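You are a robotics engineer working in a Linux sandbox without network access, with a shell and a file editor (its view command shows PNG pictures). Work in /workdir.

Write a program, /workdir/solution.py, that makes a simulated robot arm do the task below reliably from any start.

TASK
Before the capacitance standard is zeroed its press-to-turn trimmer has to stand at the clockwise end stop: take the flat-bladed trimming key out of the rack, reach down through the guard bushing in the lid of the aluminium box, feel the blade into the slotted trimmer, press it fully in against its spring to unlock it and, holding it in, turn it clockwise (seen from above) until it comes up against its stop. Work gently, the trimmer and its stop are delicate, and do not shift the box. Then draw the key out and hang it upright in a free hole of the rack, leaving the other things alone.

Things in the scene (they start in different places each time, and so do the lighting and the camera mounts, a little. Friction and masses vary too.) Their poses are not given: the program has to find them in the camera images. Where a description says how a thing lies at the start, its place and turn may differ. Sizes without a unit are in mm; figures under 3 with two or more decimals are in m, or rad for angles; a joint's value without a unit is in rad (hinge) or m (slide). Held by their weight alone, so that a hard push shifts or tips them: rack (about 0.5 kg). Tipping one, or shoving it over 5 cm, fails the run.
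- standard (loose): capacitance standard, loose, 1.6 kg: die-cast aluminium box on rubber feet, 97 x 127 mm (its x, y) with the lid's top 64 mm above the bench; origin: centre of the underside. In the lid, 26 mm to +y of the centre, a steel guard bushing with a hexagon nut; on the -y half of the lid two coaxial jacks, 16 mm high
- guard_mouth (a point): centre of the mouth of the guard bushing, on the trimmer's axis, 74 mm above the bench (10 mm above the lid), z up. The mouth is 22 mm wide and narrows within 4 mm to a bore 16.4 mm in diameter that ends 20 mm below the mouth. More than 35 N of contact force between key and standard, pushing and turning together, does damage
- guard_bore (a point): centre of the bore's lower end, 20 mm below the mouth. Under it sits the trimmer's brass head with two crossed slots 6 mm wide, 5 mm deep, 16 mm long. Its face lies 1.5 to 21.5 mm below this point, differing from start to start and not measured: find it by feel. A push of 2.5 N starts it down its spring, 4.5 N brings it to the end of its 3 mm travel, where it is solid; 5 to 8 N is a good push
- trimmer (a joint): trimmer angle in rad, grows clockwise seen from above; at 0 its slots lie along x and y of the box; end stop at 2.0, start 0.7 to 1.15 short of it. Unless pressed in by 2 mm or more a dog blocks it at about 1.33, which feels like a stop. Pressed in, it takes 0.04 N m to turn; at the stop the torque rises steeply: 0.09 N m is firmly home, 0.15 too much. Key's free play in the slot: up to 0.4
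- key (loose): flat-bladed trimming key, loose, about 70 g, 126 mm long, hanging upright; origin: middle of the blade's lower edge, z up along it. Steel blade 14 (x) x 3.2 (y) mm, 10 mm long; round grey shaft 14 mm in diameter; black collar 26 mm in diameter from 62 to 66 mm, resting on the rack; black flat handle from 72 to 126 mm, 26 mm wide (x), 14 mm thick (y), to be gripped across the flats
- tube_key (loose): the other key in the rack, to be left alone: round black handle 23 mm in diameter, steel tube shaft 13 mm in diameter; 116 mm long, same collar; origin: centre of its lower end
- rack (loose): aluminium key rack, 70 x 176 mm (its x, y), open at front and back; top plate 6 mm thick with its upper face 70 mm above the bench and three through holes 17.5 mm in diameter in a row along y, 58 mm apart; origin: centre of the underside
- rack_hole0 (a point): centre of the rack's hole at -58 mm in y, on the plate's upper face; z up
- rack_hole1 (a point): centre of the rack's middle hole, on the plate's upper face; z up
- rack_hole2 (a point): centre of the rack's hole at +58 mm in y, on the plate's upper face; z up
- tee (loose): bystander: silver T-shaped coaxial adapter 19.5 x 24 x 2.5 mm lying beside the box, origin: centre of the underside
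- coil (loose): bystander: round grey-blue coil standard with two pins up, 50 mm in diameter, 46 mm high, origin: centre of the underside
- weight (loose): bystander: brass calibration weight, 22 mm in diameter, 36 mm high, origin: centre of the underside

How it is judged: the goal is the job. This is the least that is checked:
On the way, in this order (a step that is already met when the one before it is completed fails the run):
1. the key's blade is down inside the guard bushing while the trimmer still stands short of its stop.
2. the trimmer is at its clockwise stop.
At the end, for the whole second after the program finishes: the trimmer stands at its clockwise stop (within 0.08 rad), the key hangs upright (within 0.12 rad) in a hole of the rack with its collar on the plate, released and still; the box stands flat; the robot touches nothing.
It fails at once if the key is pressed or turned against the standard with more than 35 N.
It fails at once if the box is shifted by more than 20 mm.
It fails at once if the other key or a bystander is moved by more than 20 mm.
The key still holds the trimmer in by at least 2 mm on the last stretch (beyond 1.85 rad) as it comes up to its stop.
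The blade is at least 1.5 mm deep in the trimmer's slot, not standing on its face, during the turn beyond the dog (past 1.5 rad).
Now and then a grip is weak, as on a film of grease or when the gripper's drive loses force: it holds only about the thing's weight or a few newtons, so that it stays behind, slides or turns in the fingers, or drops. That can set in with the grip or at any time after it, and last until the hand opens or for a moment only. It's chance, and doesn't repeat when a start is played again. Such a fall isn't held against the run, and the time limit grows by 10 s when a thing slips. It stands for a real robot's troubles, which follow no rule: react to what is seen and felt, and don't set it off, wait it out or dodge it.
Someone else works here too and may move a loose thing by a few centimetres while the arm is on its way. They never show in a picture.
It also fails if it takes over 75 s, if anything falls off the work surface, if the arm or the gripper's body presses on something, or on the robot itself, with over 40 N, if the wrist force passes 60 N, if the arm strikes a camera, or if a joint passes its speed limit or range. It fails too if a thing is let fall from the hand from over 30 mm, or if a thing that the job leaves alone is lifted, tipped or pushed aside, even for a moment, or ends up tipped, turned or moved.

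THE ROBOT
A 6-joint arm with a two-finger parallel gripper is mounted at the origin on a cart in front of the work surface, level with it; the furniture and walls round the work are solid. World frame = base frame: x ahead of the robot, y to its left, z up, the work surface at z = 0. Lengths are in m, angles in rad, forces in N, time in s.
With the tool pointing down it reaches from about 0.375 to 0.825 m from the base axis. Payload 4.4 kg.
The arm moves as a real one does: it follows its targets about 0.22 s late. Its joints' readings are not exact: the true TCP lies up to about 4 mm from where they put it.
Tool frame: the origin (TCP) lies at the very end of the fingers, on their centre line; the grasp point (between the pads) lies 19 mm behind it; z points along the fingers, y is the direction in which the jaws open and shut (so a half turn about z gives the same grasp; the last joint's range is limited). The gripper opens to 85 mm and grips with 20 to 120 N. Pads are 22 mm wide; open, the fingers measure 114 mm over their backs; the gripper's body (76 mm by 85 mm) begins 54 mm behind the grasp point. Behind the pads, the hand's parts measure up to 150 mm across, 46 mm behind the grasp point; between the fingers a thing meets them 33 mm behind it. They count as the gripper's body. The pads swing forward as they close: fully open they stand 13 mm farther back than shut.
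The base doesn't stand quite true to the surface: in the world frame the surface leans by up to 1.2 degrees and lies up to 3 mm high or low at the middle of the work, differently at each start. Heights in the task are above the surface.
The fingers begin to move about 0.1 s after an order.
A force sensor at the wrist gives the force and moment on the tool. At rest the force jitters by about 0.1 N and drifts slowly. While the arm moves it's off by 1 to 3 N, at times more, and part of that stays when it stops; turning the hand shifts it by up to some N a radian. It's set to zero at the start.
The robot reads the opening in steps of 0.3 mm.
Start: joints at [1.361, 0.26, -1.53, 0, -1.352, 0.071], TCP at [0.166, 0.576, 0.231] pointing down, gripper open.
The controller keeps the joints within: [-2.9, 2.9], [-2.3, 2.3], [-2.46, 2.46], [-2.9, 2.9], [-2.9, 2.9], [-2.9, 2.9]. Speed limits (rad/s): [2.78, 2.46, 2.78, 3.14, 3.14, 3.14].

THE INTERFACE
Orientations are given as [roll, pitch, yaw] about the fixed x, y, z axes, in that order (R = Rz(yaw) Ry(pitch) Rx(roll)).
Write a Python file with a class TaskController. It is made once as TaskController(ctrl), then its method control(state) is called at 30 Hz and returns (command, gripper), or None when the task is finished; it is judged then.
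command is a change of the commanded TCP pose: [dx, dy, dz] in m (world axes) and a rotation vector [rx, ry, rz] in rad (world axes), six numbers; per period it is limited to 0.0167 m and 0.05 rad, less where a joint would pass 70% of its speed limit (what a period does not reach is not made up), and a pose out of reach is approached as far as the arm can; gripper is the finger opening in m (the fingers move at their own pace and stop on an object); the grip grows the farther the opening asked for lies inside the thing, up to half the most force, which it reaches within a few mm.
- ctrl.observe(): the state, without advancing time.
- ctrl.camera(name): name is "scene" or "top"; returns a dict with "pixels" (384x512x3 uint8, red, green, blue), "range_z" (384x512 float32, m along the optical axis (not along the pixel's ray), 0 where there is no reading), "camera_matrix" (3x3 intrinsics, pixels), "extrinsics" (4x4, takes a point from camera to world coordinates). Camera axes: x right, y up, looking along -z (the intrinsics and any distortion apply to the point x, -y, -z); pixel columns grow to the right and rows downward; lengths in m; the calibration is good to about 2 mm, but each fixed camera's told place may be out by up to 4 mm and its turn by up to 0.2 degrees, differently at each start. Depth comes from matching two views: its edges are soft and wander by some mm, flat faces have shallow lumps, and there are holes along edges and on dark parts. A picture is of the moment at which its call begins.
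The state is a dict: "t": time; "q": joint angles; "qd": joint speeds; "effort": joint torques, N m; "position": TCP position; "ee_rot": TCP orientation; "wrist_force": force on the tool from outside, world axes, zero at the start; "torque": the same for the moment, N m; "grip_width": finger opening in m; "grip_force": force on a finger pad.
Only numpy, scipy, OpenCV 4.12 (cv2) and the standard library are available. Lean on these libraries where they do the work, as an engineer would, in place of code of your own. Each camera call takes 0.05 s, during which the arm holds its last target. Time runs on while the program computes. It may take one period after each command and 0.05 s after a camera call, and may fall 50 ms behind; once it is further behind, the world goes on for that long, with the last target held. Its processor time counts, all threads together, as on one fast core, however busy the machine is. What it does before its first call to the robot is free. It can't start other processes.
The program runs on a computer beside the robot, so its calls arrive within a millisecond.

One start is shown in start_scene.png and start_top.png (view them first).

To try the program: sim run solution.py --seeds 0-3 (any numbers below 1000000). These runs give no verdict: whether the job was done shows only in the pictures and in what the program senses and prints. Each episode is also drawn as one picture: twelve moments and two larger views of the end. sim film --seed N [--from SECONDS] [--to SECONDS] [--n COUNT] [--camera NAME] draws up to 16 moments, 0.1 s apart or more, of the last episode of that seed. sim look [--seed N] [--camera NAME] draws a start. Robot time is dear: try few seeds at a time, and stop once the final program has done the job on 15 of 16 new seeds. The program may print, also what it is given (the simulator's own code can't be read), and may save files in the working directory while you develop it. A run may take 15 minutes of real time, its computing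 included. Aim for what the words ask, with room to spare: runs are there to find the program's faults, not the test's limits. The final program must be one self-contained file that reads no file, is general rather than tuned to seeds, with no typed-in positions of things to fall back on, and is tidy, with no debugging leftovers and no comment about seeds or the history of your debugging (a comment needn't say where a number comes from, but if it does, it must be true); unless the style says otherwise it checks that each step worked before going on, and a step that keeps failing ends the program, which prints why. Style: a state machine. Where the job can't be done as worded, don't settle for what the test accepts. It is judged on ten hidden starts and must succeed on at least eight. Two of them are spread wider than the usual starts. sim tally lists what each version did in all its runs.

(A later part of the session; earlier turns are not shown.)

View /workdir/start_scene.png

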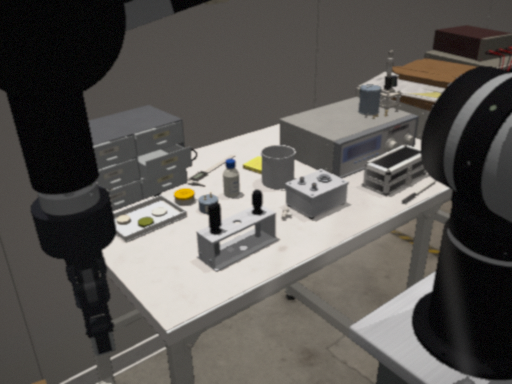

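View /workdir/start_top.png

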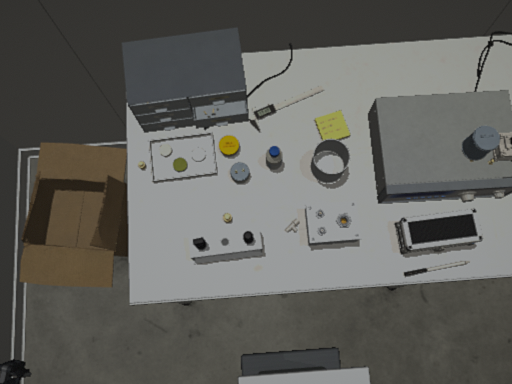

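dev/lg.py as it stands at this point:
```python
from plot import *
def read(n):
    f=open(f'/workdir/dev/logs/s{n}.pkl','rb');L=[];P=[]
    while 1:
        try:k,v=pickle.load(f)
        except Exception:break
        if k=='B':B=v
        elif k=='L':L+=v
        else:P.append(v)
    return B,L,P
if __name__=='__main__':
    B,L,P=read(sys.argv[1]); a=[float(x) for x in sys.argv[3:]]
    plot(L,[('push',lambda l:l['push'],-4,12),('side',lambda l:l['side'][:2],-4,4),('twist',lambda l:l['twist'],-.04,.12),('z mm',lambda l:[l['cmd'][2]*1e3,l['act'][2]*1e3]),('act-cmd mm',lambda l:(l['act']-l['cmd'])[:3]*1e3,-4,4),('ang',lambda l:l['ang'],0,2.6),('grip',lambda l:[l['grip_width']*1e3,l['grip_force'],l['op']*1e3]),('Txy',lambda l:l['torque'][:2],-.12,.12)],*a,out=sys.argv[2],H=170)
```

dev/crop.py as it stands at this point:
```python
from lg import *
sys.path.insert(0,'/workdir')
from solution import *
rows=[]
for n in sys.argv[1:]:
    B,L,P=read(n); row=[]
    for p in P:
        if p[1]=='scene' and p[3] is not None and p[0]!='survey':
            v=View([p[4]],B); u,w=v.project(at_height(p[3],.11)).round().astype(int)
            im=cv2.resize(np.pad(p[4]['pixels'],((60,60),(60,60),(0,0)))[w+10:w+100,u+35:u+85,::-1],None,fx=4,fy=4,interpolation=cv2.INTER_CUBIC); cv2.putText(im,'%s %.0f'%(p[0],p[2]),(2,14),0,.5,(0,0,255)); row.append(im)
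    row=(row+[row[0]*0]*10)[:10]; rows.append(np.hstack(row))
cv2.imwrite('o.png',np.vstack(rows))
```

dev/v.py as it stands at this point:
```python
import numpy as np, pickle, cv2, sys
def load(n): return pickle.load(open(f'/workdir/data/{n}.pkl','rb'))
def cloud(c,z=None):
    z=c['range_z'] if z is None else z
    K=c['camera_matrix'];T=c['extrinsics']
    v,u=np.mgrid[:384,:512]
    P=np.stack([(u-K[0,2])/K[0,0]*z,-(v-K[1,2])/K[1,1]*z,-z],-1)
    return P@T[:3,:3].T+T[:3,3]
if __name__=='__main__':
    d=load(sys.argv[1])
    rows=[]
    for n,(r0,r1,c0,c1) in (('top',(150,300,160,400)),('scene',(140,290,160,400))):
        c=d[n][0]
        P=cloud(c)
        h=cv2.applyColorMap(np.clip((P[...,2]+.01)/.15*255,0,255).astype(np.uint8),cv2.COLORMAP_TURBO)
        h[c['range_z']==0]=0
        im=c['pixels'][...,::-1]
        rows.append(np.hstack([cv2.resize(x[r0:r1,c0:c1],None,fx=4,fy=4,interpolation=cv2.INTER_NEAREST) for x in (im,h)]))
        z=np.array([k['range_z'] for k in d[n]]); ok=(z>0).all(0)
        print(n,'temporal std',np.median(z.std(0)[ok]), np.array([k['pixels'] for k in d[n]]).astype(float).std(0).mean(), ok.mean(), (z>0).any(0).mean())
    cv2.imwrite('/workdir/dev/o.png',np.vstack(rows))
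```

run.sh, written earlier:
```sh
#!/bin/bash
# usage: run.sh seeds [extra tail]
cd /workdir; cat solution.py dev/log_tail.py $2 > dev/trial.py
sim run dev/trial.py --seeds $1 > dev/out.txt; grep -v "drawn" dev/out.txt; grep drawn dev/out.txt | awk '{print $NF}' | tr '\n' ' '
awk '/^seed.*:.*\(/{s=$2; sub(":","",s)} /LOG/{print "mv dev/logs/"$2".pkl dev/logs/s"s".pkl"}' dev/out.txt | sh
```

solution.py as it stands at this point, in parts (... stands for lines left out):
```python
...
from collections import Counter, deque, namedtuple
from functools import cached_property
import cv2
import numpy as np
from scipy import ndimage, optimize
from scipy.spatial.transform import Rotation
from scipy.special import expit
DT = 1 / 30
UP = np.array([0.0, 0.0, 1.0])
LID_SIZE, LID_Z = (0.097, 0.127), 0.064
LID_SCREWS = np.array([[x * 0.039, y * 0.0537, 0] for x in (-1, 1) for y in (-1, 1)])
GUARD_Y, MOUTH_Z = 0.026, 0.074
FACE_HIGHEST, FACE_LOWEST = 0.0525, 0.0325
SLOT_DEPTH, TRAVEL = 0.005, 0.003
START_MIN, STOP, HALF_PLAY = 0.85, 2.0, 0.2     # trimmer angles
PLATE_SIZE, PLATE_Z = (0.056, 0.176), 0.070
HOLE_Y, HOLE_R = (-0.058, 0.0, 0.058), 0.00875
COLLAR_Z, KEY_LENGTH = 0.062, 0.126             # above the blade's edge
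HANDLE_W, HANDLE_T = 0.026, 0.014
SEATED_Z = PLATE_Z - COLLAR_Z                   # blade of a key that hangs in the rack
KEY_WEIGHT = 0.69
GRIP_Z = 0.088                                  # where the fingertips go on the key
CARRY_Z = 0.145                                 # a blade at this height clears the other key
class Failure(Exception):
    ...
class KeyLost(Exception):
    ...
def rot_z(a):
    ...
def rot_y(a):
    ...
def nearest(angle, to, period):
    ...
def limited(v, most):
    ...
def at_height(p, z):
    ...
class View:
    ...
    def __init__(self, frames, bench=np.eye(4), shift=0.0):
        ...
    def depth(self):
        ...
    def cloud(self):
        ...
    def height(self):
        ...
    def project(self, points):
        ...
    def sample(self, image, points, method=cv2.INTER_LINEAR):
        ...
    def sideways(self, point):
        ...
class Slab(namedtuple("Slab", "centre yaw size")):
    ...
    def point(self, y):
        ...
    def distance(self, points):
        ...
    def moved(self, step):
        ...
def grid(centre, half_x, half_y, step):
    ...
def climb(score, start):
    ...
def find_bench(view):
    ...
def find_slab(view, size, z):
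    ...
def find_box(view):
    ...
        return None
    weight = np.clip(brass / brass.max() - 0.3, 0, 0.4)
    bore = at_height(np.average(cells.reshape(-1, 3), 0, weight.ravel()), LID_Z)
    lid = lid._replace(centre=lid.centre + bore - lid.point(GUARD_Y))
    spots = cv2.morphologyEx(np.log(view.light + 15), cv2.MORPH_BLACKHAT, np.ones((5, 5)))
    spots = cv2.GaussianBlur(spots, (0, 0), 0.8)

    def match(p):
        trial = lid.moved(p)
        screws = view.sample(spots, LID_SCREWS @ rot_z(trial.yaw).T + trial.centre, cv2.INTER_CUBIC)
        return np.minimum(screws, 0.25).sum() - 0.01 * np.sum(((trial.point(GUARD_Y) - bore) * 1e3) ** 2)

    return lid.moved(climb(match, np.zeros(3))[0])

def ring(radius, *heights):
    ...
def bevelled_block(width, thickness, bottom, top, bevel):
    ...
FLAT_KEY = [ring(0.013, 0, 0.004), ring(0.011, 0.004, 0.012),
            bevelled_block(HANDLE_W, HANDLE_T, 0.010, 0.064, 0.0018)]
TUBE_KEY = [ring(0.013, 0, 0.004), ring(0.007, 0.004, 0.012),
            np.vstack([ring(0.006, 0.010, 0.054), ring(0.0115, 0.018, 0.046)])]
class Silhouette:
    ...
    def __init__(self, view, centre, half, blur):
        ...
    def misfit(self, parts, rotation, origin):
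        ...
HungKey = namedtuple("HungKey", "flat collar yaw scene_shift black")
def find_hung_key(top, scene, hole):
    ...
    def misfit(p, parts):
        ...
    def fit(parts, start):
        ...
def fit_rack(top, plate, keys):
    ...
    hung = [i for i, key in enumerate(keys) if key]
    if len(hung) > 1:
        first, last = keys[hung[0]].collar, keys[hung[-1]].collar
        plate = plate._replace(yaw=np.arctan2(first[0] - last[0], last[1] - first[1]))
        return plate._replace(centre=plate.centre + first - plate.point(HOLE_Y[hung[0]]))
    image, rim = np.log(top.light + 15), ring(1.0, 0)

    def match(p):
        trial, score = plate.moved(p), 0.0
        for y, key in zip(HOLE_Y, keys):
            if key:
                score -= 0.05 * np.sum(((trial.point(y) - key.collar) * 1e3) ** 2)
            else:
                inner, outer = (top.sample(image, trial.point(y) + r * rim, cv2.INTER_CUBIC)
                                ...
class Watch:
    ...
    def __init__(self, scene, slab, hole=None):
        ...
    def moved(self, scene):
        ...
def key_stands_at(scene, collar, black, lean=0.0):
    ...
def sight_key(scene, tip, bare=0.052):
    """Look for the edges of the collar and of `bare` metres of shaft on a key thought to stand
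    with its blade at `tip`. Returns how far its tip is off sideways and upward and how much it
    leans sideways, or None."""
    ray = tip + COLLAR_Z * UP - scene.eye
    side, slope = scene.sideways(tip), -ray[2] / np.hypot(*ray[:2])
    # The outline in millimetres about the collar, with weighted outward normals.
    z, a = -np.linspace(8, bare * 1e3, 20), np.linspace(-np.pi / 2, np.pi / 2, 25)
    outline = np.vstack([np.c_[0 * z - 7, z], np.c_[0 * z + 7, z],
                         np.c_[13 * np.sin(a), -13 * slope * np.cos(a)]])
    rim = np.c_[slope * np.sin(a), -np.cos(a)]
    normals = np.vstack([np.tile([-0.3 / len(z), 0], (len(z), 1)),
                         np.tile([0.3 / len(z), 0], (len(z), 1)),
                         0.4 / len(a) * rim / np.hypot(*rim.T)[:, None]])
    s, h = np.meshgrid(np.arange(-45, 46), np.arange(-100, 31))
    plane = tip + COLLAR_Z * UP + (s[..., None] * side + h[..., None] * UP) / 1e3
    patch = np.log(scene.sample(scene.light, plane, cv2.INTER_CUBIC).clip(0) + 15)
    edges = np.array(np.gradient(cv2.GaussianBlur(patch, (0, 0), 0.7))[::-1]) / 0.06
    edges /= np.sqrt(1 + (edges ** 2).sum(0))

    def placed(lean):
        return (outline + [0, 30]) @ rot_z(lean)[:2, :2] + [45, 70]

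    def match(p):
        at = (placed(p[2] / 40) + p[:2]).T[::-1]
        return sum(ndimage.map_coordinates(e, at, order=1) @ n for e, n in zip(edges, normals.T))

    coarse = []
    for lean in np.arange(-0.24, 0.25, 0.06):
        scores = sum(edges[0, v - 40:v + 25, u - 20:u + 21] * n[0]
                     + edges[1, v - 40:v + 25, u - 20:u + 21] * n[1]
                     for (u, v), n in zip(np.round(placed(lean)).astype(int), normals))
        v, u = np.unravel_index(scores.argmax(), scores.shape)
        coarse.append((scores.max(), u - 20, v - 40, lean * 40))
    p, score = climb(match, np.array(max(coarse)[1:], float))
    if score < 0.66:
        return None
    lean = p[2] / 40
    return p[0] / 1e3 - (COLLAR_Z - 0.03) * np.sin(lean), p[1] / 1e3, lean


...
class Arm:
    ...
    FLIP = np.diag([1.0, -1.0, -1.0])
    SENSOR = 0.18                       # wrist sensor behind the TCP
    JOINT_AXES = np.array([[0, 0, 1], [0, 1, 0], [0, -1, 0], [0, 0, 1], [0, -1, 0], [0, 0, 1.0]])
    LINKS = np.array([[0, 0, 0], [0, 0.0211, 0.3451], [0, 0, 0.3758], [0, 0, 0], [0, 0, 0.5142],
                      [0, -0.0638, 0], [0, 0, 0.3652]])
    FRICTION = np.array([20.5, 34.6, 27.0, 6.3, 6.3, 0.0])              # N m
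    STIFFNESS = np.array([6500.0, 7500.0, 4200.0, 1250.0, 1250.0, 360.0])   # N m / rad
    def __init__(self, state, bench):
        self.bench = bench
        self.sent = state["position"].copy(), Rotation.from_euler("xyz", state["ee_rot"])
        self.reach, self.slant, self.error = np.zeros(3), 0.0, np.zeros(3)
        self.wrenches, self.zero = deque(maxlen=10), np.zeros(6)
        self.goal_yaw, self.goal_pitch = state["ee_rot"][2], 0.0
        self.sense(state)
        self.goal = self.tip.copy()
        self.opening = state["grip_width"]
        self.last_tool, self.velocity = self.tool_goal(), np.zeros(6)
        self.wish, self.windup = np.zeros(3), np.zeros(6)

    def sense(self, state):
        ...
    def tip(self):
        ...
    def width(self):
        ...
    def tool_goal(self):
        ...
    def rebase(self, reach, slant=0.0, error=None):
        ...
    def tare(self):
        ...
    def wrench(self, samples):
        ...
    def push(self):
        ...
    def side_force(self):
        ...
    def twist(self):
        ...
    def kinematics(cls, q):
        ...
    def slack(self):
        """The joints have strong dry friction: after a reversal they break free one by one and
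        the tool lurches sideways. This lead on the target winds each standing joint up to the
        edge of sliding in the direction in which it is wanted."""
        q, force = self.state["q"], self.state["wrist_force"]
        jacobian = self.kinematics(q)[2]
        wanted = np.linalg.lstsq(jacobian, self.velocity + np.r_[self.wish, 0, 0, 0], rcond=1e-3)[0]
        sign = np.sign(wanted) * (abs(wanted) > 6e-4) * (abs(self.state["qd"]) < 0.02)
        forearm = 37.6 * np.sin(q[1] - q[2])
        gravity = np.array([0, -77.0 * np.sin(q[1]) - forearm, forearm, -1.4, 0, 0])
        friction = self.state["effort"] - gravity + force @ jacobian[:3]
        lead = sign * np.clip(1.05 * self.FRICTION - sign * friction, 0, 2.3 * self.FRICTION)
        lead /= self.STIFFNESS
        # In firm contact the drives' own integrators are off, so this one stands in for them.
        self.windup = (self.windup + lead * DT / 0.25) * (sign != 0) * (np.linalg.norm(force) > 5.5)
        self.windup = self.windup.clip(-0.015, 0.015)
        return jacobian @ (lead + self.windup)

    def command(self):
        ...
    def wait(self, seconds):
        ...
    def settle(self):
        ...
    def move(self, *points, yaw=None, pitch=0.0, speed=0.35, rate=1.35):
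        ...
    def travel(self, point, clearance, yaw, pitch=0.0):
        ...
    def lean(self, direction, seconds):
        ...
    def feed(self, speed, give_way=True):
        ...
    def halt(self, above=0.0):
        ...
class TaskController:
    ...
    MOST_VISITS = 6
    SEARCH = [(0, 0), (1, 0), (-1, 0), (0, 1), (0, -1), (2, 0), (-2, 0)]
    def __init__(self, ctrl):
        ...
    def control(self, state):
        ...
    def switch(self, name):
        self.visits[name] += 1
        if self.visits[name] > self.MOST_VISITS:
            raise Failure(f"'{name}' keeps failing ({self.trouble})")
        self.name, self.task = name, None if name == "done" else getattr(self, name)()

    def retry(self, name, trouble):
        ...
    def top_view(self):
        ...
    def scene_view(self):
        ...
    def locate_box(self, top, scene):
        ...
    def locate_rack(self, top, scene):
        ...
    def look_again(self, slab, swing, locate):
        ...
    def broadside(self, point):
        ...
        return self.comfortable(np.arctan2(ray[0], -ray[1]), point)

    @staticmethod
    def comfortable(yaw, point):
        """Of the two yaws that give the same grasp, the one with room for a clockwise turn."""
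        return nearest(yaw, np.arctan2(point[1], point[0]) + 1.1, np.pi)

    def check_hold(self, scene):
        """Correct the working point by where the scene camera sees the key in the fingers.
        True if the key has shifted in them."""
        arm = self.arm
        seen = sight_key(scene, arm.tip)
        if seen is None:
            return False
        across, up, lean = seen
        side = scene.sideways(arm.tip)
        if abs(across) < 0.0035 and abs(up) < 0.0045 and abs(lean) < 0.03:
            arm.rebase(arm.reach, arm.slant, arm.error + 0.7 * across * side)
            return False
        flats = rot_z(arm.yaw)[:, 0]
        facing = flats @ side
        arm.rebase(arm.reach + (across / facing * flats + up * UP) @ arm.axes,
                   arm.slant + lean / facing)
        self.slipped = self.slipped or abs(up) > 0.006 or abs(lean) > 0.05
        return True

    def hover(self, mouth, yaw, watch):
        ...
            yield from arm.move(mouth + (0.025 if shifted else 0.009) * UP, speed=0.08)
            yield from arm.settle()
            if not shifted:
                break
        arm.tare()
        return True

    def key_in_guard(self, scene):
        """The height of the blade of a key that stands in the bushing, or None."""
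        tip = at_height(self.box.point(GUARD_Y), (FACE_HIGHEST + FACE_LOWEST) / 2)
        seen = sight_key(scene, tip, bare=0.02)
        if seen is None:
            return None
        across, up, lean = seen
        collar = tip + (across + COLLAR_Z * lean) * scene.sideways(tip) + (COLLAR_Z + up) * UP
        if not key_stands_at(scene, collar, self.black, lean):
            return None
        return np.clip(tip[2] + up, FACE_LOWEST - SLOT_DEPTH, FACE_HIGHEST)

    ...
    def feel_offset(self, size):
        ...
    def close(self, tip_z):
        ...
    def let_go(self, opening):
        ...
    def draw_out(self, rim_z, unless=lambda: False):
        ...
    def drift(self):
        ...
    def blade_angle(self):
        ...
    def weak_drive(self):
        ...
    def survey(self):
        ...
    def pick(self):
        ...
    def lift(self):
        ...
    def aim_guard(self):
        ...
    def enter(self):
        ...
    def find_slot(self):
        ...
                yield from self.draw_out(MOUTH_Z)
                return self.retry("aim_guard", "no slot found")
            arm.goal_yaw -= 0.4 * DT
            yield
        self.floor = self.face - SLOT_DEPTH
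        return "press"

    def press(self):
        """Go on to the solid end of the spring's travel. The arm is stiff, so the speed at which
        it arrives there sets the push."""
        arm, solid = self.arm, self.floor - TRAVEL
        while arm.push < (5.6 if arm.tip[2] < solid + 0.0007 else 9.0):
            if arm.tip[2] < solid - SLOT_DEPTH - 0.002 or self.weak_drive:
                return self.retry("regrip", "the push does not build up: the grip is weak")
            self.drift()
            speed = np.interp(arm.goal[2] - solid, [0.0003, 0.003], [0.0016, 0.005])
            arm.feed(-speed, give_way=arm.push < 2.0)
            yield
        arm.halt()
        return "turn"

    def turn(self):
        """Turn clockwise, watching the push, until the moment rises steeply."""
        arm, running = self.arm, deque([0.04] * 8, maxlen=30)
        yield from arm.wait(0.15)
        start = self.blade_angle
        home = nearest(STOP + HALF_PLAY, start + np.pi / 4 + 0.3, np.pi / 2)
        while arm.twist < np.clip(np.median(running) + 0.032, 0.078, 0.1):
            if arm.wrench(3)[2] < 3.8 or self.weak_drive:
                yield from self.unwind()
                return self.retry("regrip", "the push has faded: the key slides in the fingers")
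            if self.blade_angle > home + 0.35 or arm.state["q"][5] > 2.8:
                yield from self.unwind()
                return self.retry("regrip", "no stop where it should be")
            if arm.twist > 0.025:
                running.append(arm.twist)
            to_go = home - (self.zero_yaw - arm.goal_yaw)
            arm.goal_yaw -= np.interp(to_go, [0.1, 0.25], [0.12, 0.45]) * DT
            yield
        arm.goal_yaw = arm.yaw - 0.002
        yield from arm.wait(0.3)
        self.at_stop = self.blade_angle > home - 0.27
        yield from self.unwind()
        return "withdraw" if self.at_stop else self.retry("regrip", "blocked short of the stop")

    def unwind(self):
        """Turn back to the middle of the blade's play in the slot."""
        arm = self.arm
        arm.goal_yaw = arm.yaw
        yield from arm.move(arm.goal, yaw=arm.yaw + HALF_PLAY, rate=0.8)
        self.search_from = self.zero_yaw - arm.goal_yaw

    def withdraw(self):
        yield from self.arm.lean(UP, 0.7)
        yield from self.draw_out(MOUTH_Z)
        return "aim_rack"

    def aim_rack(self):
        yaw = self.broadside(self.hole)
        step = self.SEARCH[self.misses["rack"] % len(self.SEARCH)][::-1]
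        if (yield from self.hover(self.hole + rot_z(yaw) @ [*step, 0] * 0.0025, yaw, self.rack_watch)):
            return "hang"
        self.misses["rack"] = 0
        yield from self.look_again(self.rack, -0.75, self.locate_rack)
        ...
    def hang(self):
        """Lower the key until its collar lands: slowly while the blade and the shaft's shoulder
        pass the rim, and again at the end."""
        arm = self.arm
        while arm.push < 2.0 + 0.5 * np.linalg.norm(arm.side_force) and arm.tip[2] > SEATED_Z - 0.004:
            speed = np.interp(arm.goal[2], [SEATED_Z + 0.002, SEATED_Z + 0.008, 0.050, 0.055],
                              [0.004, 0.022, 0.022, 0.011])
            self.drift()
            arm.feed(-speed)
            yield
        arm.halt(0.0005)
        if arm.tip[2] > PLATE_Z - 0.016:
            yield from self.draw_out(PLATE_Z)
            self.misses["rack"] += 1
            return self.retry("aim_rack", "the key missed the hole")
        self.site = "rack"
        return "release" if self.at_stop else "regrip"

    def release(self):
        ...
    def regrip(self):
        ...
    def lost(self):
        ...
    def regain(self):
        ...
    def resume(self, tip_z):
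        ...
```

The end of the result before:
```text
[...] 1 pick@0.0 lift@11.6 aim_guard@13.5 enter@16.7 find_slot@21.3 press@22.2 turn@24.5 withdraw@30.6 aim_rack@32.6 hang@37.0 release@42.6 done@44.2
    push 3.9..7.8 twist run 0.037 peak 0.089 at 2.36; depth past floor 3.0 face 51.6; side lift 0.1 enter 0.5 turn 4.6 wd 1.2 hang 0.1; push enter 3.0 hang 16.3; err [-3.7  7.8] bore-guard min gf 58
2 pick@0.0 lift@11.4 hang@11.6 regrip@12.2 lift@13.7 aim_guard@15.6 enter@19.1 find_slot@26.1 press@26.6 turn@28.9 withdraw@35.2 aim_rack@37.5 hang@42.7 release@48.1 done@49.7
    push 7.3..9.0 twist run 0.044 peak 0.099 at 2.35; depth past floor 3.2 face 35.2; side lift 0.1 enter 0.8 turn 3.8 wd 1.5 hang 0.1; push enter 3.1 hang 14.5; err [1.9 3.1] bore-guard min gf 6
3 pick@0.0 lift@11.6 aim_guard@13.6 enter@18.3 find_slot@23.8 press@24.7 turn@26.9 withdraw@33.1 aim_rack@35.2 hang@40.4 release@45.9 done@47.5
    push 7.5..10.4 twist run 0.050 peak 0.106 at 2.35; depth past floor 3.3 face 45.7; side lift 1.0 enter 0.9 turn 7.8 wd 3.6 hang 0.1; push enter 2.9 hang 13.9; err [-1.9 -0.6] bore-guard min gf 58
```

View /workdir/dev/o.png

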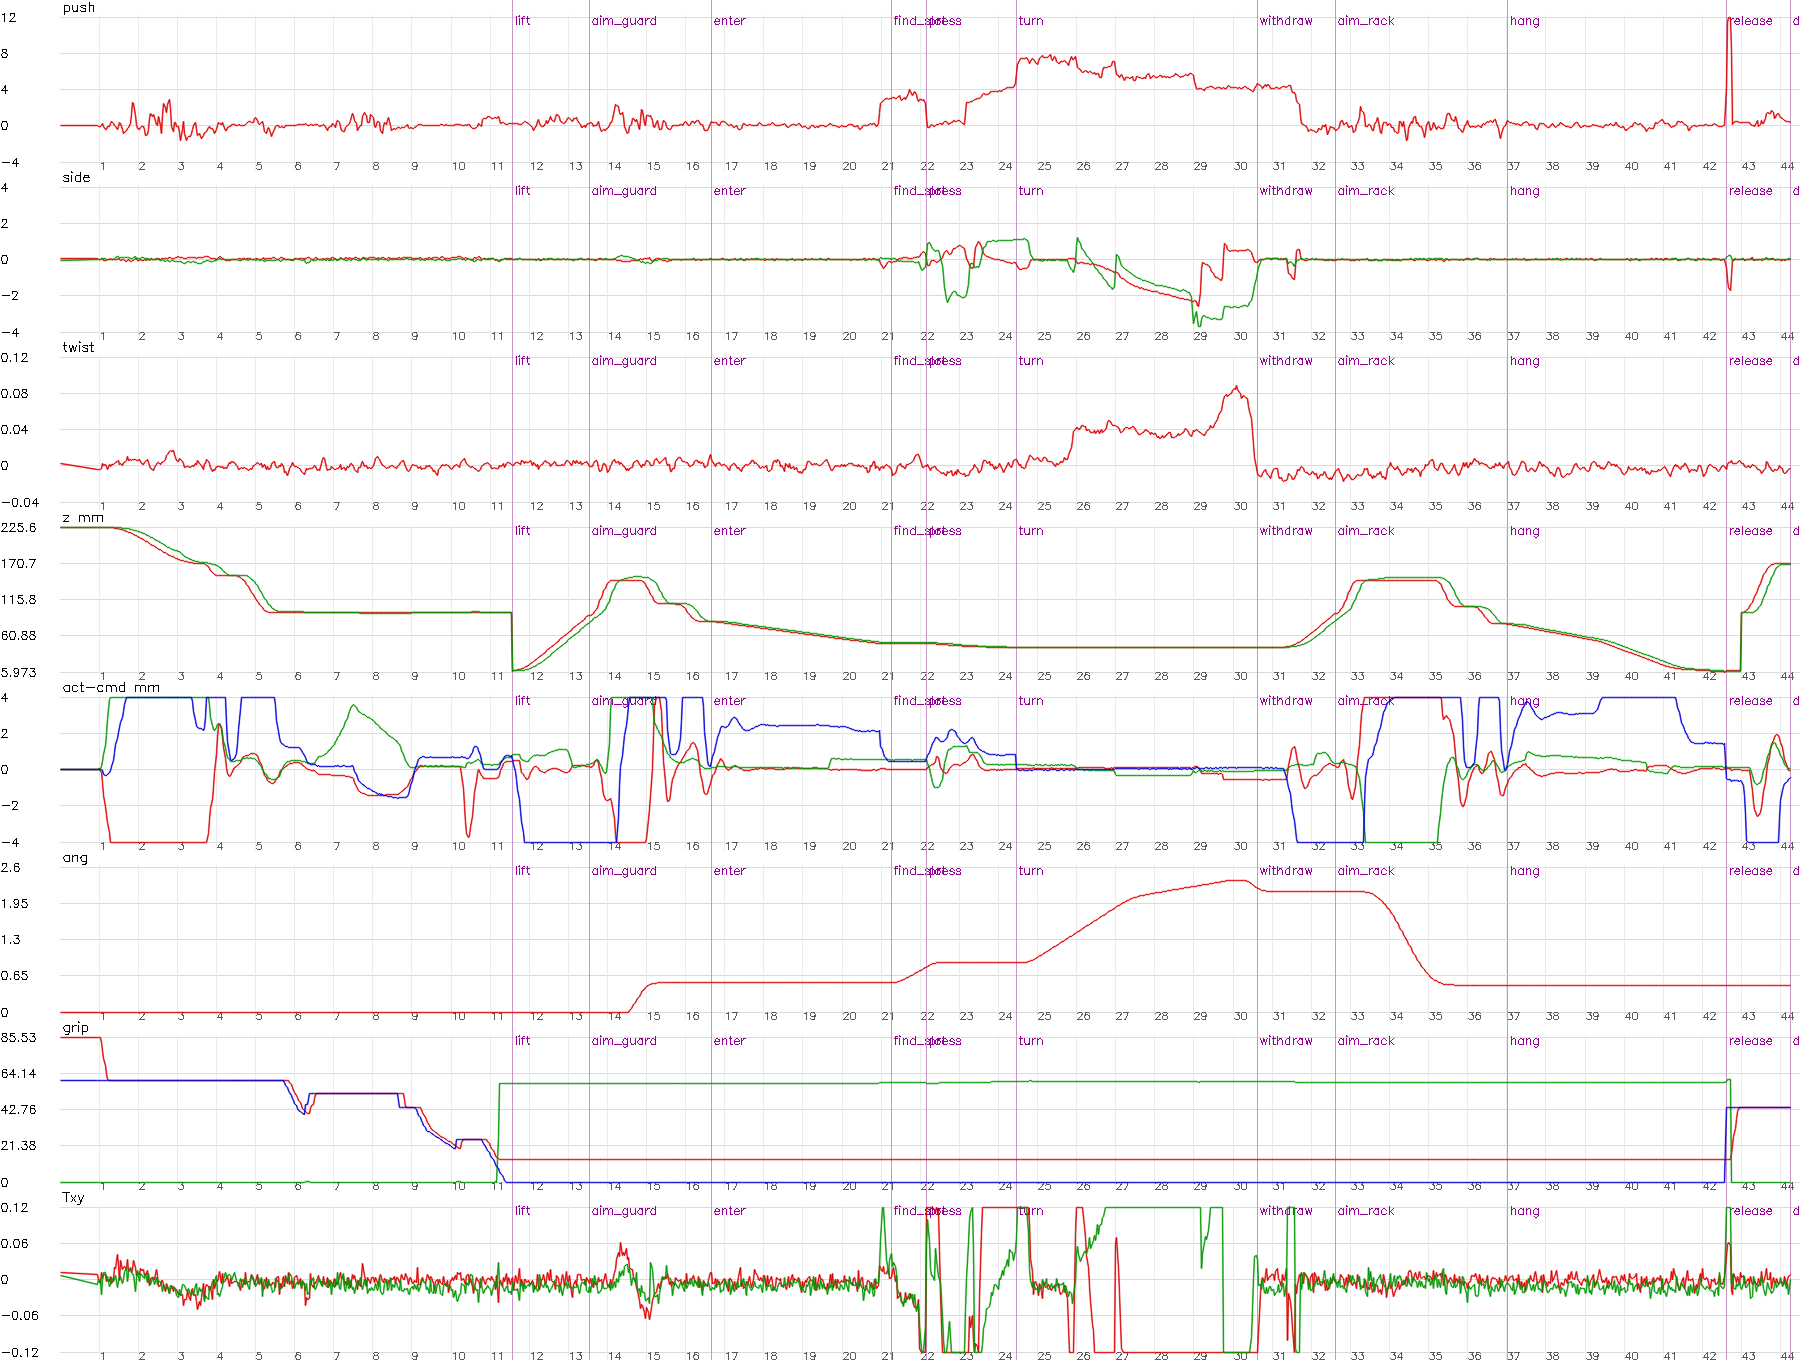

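```bash
cd /workdir/dev; cat > pz.py <<'E'
from lg import *
B,L,P=read(sys.argv[1]); t0=[l['t'] for l in L if l['ph']=='press'][0]-.3; t1=[l['t'] for l in L if l['ph']=='withdraw'][0]+1.5
l0=[l for l in L if l['t']>t0][0]
def fr(l):
    q=l['q'];f=37.6*np.sin(q[1]-q[2]); return (l['effort']-[0,-77*np.sin(q[1])-f,f,-1.4,0,0])[:5]/[20.5,34.6,27,6.3,6.3]
plot(L,[('push',lambda l:l['push'],-2,16),('side',lambda l:l['side'][:2],-6,6),('twist',lambda l:l['twist'],-.04,.12),('z',lambda l:np.array([l['cmd'][2]-l0['act'][2],l['act'][2]-l0['act'][2]])*1e3,-8,1),('q2 q3 q5',lambda l:((l['q']-l0['q'])*1e3)[[1,2,4]],-10,16),('q1 q4',lambda l:((l['q']-l0['q'])*1e3)[[0,3]],-4,4),('fric 2 3 5',lambda l:fr(l)[[1,2,4]],-1.5,1.5),('fric 1 4',lambda l:fr(l)[[0,3]],-1.5,1.5)],t0,t1,out=sys.argv[2],H=170)
E
python3 pz.py 0 o.png; python3 crop.py 3; cp o.png o2.png; python3 pz.py 0 o.png
```

View /workdir/dev/o.png

View /workdir/dev/o2.png

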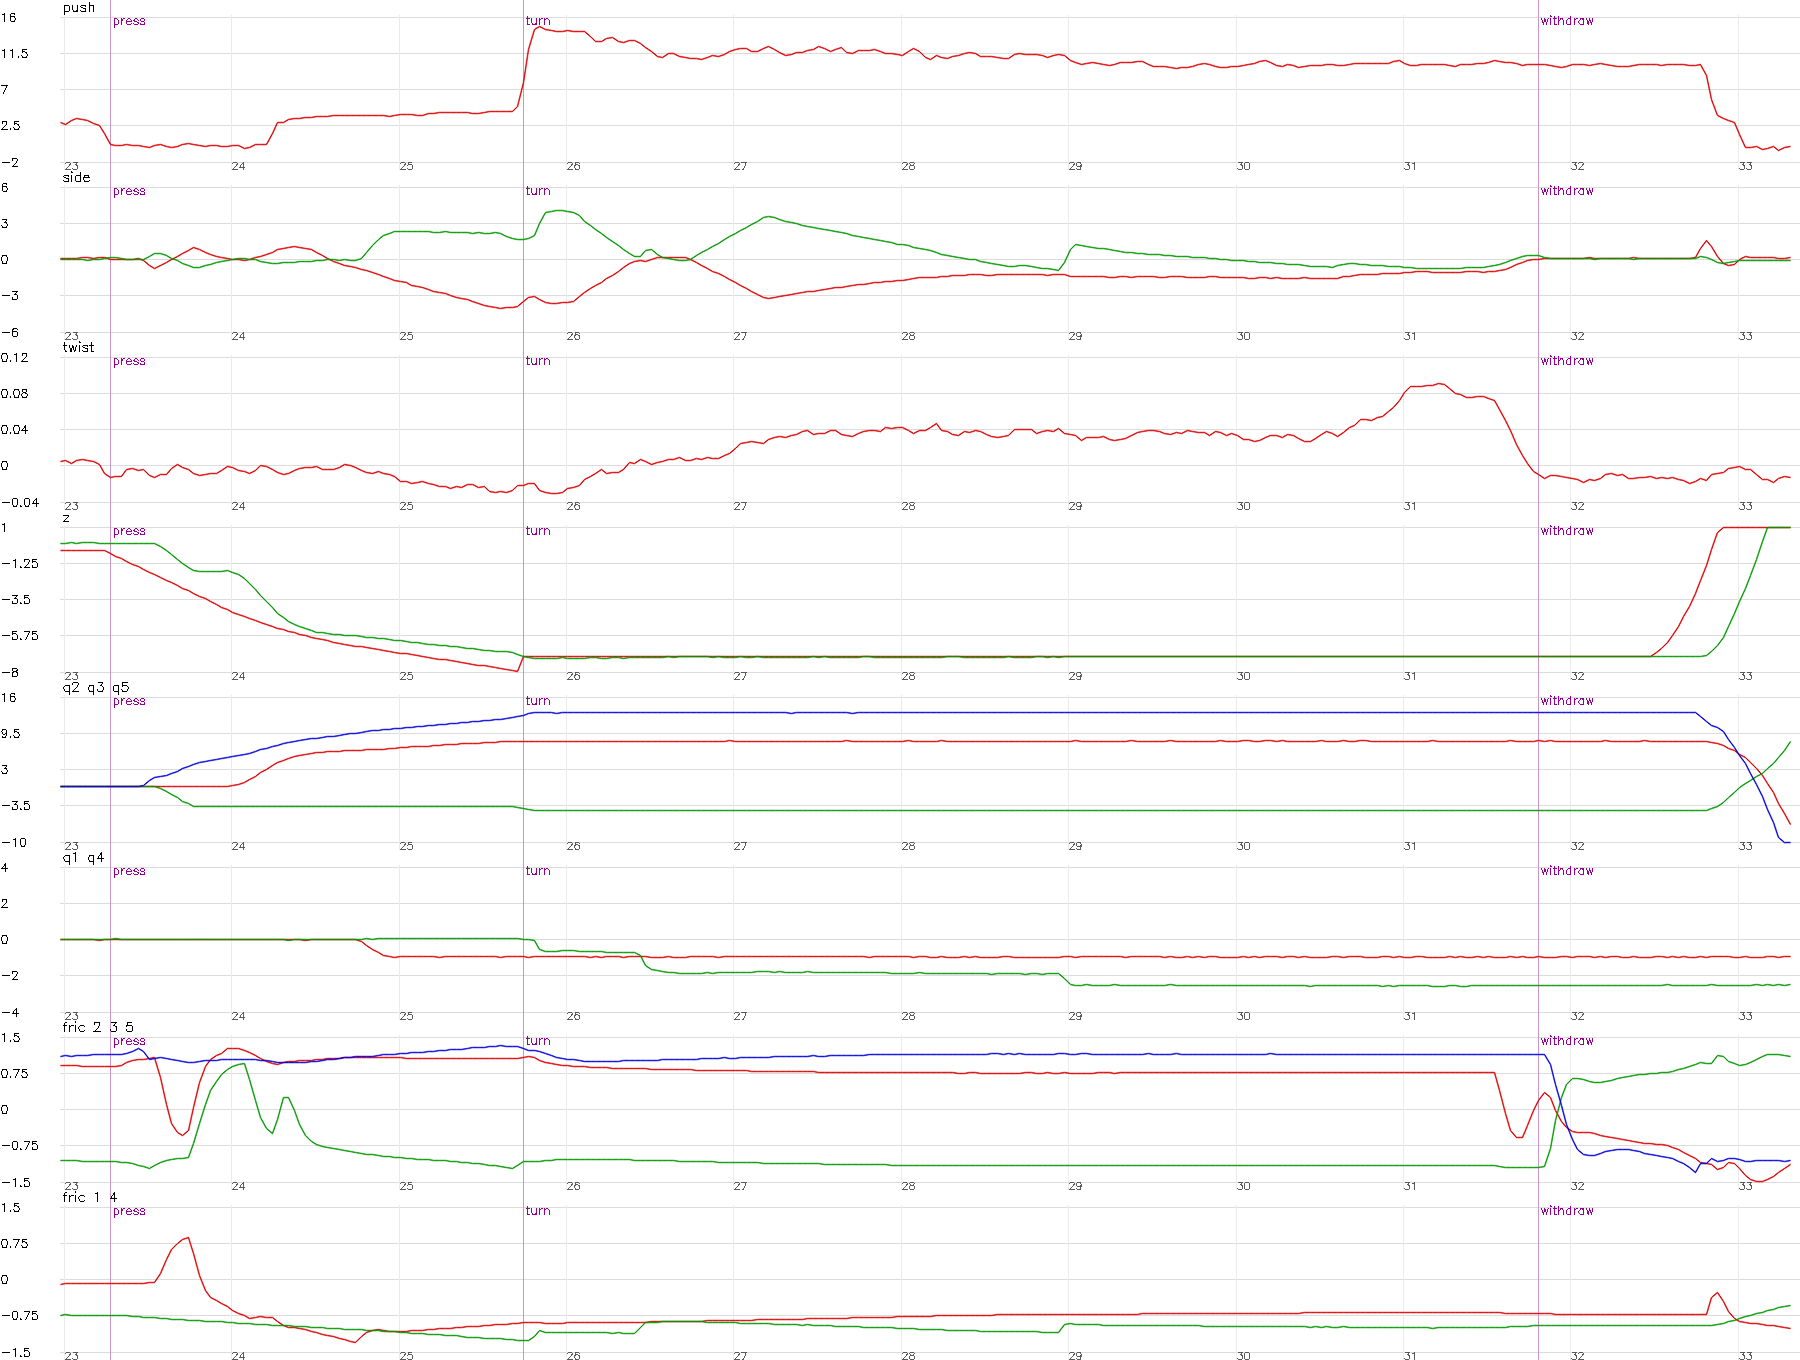

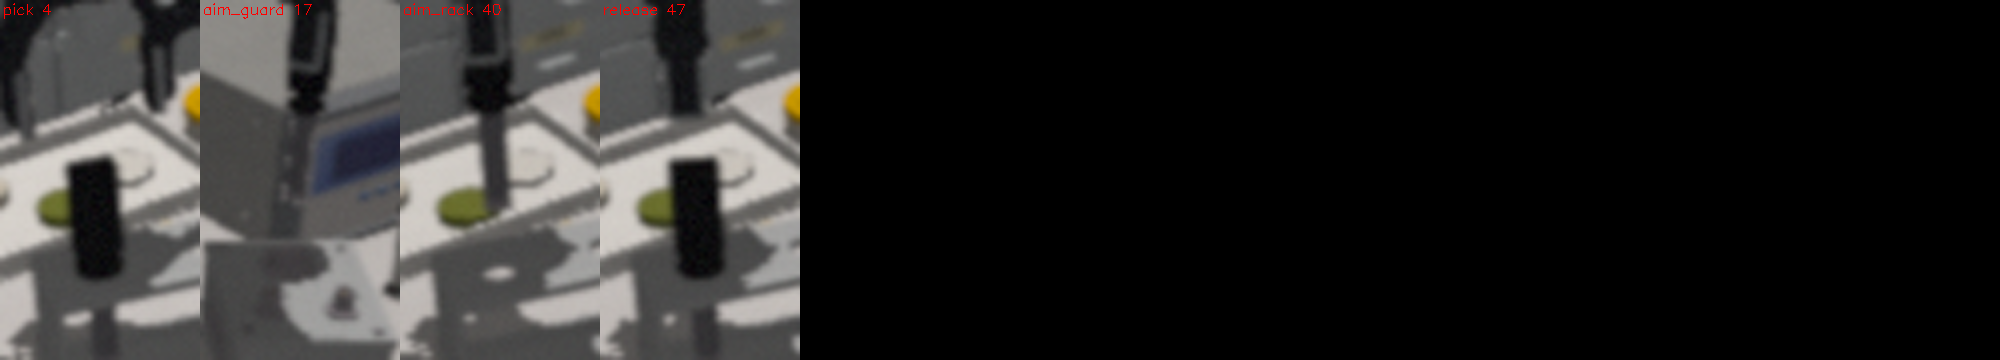

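```bash
cd /workdir; cat > dev/ed.py <<'E'
s=open('/workdir/solution.py').read()
def rep(a,b):
    global s
    assert s.count(a)==1,(s.count(a),a); s=s.replace(a,b)
def between(a,b,new):
    global s
    i=s.index(a); j=s.index(b,i) if b else len(s); s=s[:i]+new+s[j:]
def save(): open('/workdir/solution.py','w').write(s)
E
cd dev; python3 - <<'E'
from ed import *
between('    def match(p):\n        at = (placed','    coarse = []','''    def match(p, part=slice(None)):
        at = (placed(p[2] / 40) + p[:2])[part].T[::-1]
        return sum(ndimage.map_coordinates(e, at, order=1) @ n
                   for e, n in zip(edges, normals[part].T))

''')
between('    p, score = climb(match, np.array(max(coarse)','    lean = p[2] / 40','''    p = climb(match, np.array(max(coarse)[1:], float))[0]
    shaft, collar = slice(2 * len(z)), slice(2 * len(z), None)
    if match(p, shaft) < 0.6 * 0.55:    # grey on grey: go by the collar alone
        p = np.r_[climb(lambda p: match(np.r_[p, 0], collar), p[:2] + [0.75 * p[2], 0])[0], 0]
    if match(p, collar) < 0.4 * 0.65:
        return None
''')
rep('''        self.wish, self.windup = np.zeros(3), np.zeros(6)
''','''        self.wish, self.windup, self.parked = np.zeros(3), np.zeros(6), False
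''')
rep('''        edge of sliding in the direction in which it is wanted."""''','''        edge of sliding in the direction in which it is wanted. While the arm is parked it unwinds
        them instead, so that none but the last one stirs."""''')
rep('''        sign = np.sign(wanted) * (abs(wanted) > 6e-4) * (abs(self.state["qd"]) < 0.02)
''','''        sign = np.sign(wanted) * (abs(wanted) > 5e-4 + 0.004 * abs(wanted[5]))
        sign *= (abs(self.state["qd"]) < 0.02) & (not self.parked)
''')
rep('''        lead /= self.STIFFNESS
''','''        if self.parked:
            lead = -0.7 * friction.clip(-self.FRICTION, self.FRICTION)
        lead /= self.STIFFNESS
''')
rep('''        self.name, self.task = name, None if''','''        self.arm.parked = name == "turn"
        self.name, self.task = name, None if''')
between('    def check_hold(','    def key_in_guard(','''    def correct_hold(self, side, across, up, lean):
        """Correct the working point by where the scene camera sees the key in the fingers.
        True if the key has shifted in them."""
        arm = self.arm
        if abs(across) < 0.0035 and abs(up) < 0.0045 and abs(lean) < 0.03:
            arm.rebase(arm.reach, arm.slant, arm.error + 0.7 * across * side)
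            return False
        flats = rot_z(arm.yaw)[:, 0]
        facing = flats @ side
        arm.rebase(arm.reach + (across / facing * flats + up * UP) @ arm.axes,
                   arm.slant + lean / facing)
        self.slipped = self.slipped or abs(up) > 0.006 or abs(lean) > 0.05
        return True

    def hover(self, mouth, yaw, watch):
        """Bring the blade over a hole. False if the thing with the hole has been moved."""
        arm = self.arm
        yield from arm.travel(mouth + 0.035 * UP, CARRY_Z, yaw)
        for _ in range(3):
            scene = self.scene_view()
            if watch.moved(scene):
                return False
            seen = sight_key(scene, arm.tip)
            if seen is None:            # then feel the way down from here
                break
            shifted = self.correct_hold(scene.sideways(arm.tip), *seen)
            yield from arm.move(mouth + (0.025 if shifted else 0.009) * UP, speed=0.08)
            yield from arm.settle()
            if not shifted:
                break
        arm.tare()
        return True

''')
between('    def press(','    def withdraw(','''    def press(self):
        """Go on to the solid end of the spring's travel. The arm is stiff, so the speed at which
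        it arrives there sets the push."""
        arm, solid = self.arm, self.floor - TRAVEL
        while arm.push < (5.4 if arm.tip[2] < solid + 0.0007 else 9.0):
            if arm.tip[2] < solid - 0.003 or self.weak_drive:
                return self.retry("regrip", "the push does not build up: the grip is weak")
            self.drift()
            speed = np.interp(arm.goal[2] - solid, [0.0002, 0.003], [0.0014, 0.005])
            arm.feed(-speed, give_way=False)
            yield
        self.floor = arm.tip[2] + TRAVEL
        arm.halt()
        return "turn"

    def turn(self):
        """Turn clockwise, watching the push, until the moment rises steeply."""
        arm, running = self.arm, deque([0.04] * 8, maxlen=30)
        yield from arm.wait(0.1)
        start = self.blade_angle
        while True:
            # The blade meets the stop at this angle, or a quarter turn on in the other slot.
            angle = self.zero_yaw - arm.goal_yaw
            stop = max(nearest(STOP + HALF_PLAY, angle + 0.45, np.pi / 2), STOP + HALF_PLAY)
            if self.weak_drive or arm.push < 3.9:
                yield from self.unwind()
                return self.retry("press", "the push has faded")
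            if arm.twist > np.clip(np.median(running) + 0.032, 0.078, 0.1):
                break
            if angle > start + 1.95 or arm.state["q"][5] > 2.8:
                yield from self.unwind()
                return self.retry("regrip", "no stop where it should be")
            if arm.twist > 0.025:
                running.append(arm.twist)
            arm.goal_yaw -= np.interp(stop - angle, [0.08, 0.23], [0.12, 0.45]) * DT
            yield
        at_stop = self.blade_angle > stop - 0.08
        arm.goal_yaw = arm.yaw - 0.002
        if at_stop:
            yield from arm.wait(0.3)
        self.at_stop = at_stop and arm.twist > 0.06
        yield from self.unwind()
        return "withdraw" if self.at_stop else self.retry("regrip", "blocked short of the stop")

    def unwind(self):
        """Turn back to the middle of the blade's play in the slot."""
        arm = self.arm
        arm.goal_yaw = arm.yaw + 0.02
        yield from arm.move(arm.goal, yaw=arm.yaw + HALF_PLAY, rate=0.8)
        self.search_from = self.zero_yaw - arm.goal_yaw

''')
rep('''[SEATED_Z + 0.002, SEATED_Z + 0.008, 0.050, 0.055],
                              [0.004, 0.022, 0.022, 0.011])''','''[SEATED_Z + 0.001, SEATED_Z + 0.008, 0.050, 0.055],
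                              [0.003, 0.022, 0.022, 0.011])''')
save()
E
cat > t7.py <<'E'
from lg import *
sys.path.insert(0,'/workdir')
import solution as S
from solution import *
from v import load
for n in sys.argv[1:]:
    B,L,P=read(n); top=View([p[4] for p in P[:3]],B); sc=View([P[3][4]],B); pl=find_slab(top,PLATE_SIZE,PLATE_Z); keys=[k for k in (find_hung_key(top,sc,pl.point(y)) for y in HOLE_Y) if k]
    sh=np.mean([k.scene_shift for k in keys],0)
    for p in P:
        if p[0].startswith('aim') and p[1]=='scene': print(n,p[0],np.round(sight_key(View([p[4]],B,sh),p[3]) or 0,4))
    h=[l for l in L if l['ph']=='release'][0]; print('  landed z',h['act'][2])
class C: pass
for i in range(14):
    d=load(f's{i}'); B=find_bench(View(d['top'][:3])); top=View(d['top'][:3],B); sc=View(d['scene'][:1],B)
    pl=find_slab(top,PLATE_SIZE,PLATE_Z); keys=[k for k in (find_hung_key(top,sc,pl.point(y)) for y in HOLE_Y) if k]
    c=C(); c.box=find_box(top); c.black=max(k.black for k in keys); print(i,TaskController.key_in_guard(c,View(d['scene'][:1],B,keys[0].scene_shift)),end='; ')
E
python3 t7.py 0 1 2 3
cat > f_drop.py <<'E'


def _fault(s, st, r):
    """dev only: let the key slide out part of the way through the first carry"""
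    if s.name=='aim_guard' and not hasattr(s,'t0'): s.t0=st['t']; s.dl=[.75,1.05,1.35,1.9][int(s.tag[1:])%4]
    if hasattr(s,'t0') and s.t0+s.dl<st['t']<s.t0+s.dl+.45: return r[0],0.0146
    return r
TaskController.fault=_fault
E
cat > f_stop.py <<'E'

TaskController.MOST_VISITS=1
E
./run.sh 4-7 "dev/f_drop.py dev/f_stop.py"
```

```text
0 aim_guard [ 0.      0.0011 -0.0015]
0 aim_rack [-0.      0.0017  0.0005]
  landed z 0.008040102631110158
1 aim_guard [-0.001  0.002  0.   ]
1 aim_rack [ 0.0012  0.0025 -0.0135]
  landed z 0.007311301669442161
2 aim_guard [ 0.0002  0.001  -0.0194]
2 aim_rack [ 0.0002  0.002  -0.0079]
  landed z 0.007922471225507835
3 aim_guard [-0.001   0.0172  0.    ]
3 aim_rack [0.0008 0.0022 0.0127]
  landed z 0.007941598684867837
0 None; 1 None; 2 None; 3 None; 4 None; 5 None; 6 None; 7 None; 8 None; 9 None; 10 None; 11 None; 12 None; 13 None; seed 4: ran (16.7 s, 0.78 s of it while the program computed)
  peaks (forces smoothed over 0.04 s; joint_speed as a share of its limit): {'wrist_N': 10.43, 'joint_speed': 0.42}
  printed:
    LOG r71948
    12.2 s, lift: the grip is weak
    Giving up in state 'regrip': 'lift' keeps failing (the grip is weak).
seed 5: ran (19.12 s, 0.7 s of it while the program computed)
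  peaks (forces smoothed over 0.04 s; joint_speed as a share of its limit): {'wrist_N': 10.59, 'joint_speed': 0.42}
  printed:
    LOG r19213
    12.9 s, lift: the grip is weak
    Giving up in state 'regrip': 'lift' keeps failing (the grip is weak).
seed 6: ran (16.03 s, 0.68 s of it while the program computed)
  peaks (forces smoothed over 0.04 s; joint_speed as a share of its limit): {'wrist_N': 1.52, 'joint_speed': 0.42}
  printed:
    LOG r108486
    11.5 s, lift: the grip is weak
    Giving up in state 'regrip': 'lift' keeps failing (the grip is weak).
seed 7: ran (22.87 s, 1.48 s of it while the program computed)
  peaks (forces smoothed over 0.04 s; joint_speed as a share of its limit): {'wrist_N': 1.6, 'joint_speed': 0.42}
  printed:
    LOG r78857
    15.7 s, aim_guard: the key left the fingers
       sight None
       sight None
    20.8 s, survey: the flat key is not to be seen
    Giving up in state 'survey': 'survey' keeps failing (the flat key is not to be seen).
4 run
/workdir/pics/film_31_4.png /workdir/pics/film_31_5.png /workdir/pics/film_31_6.png /workdir/pics/film_31_7.png
```

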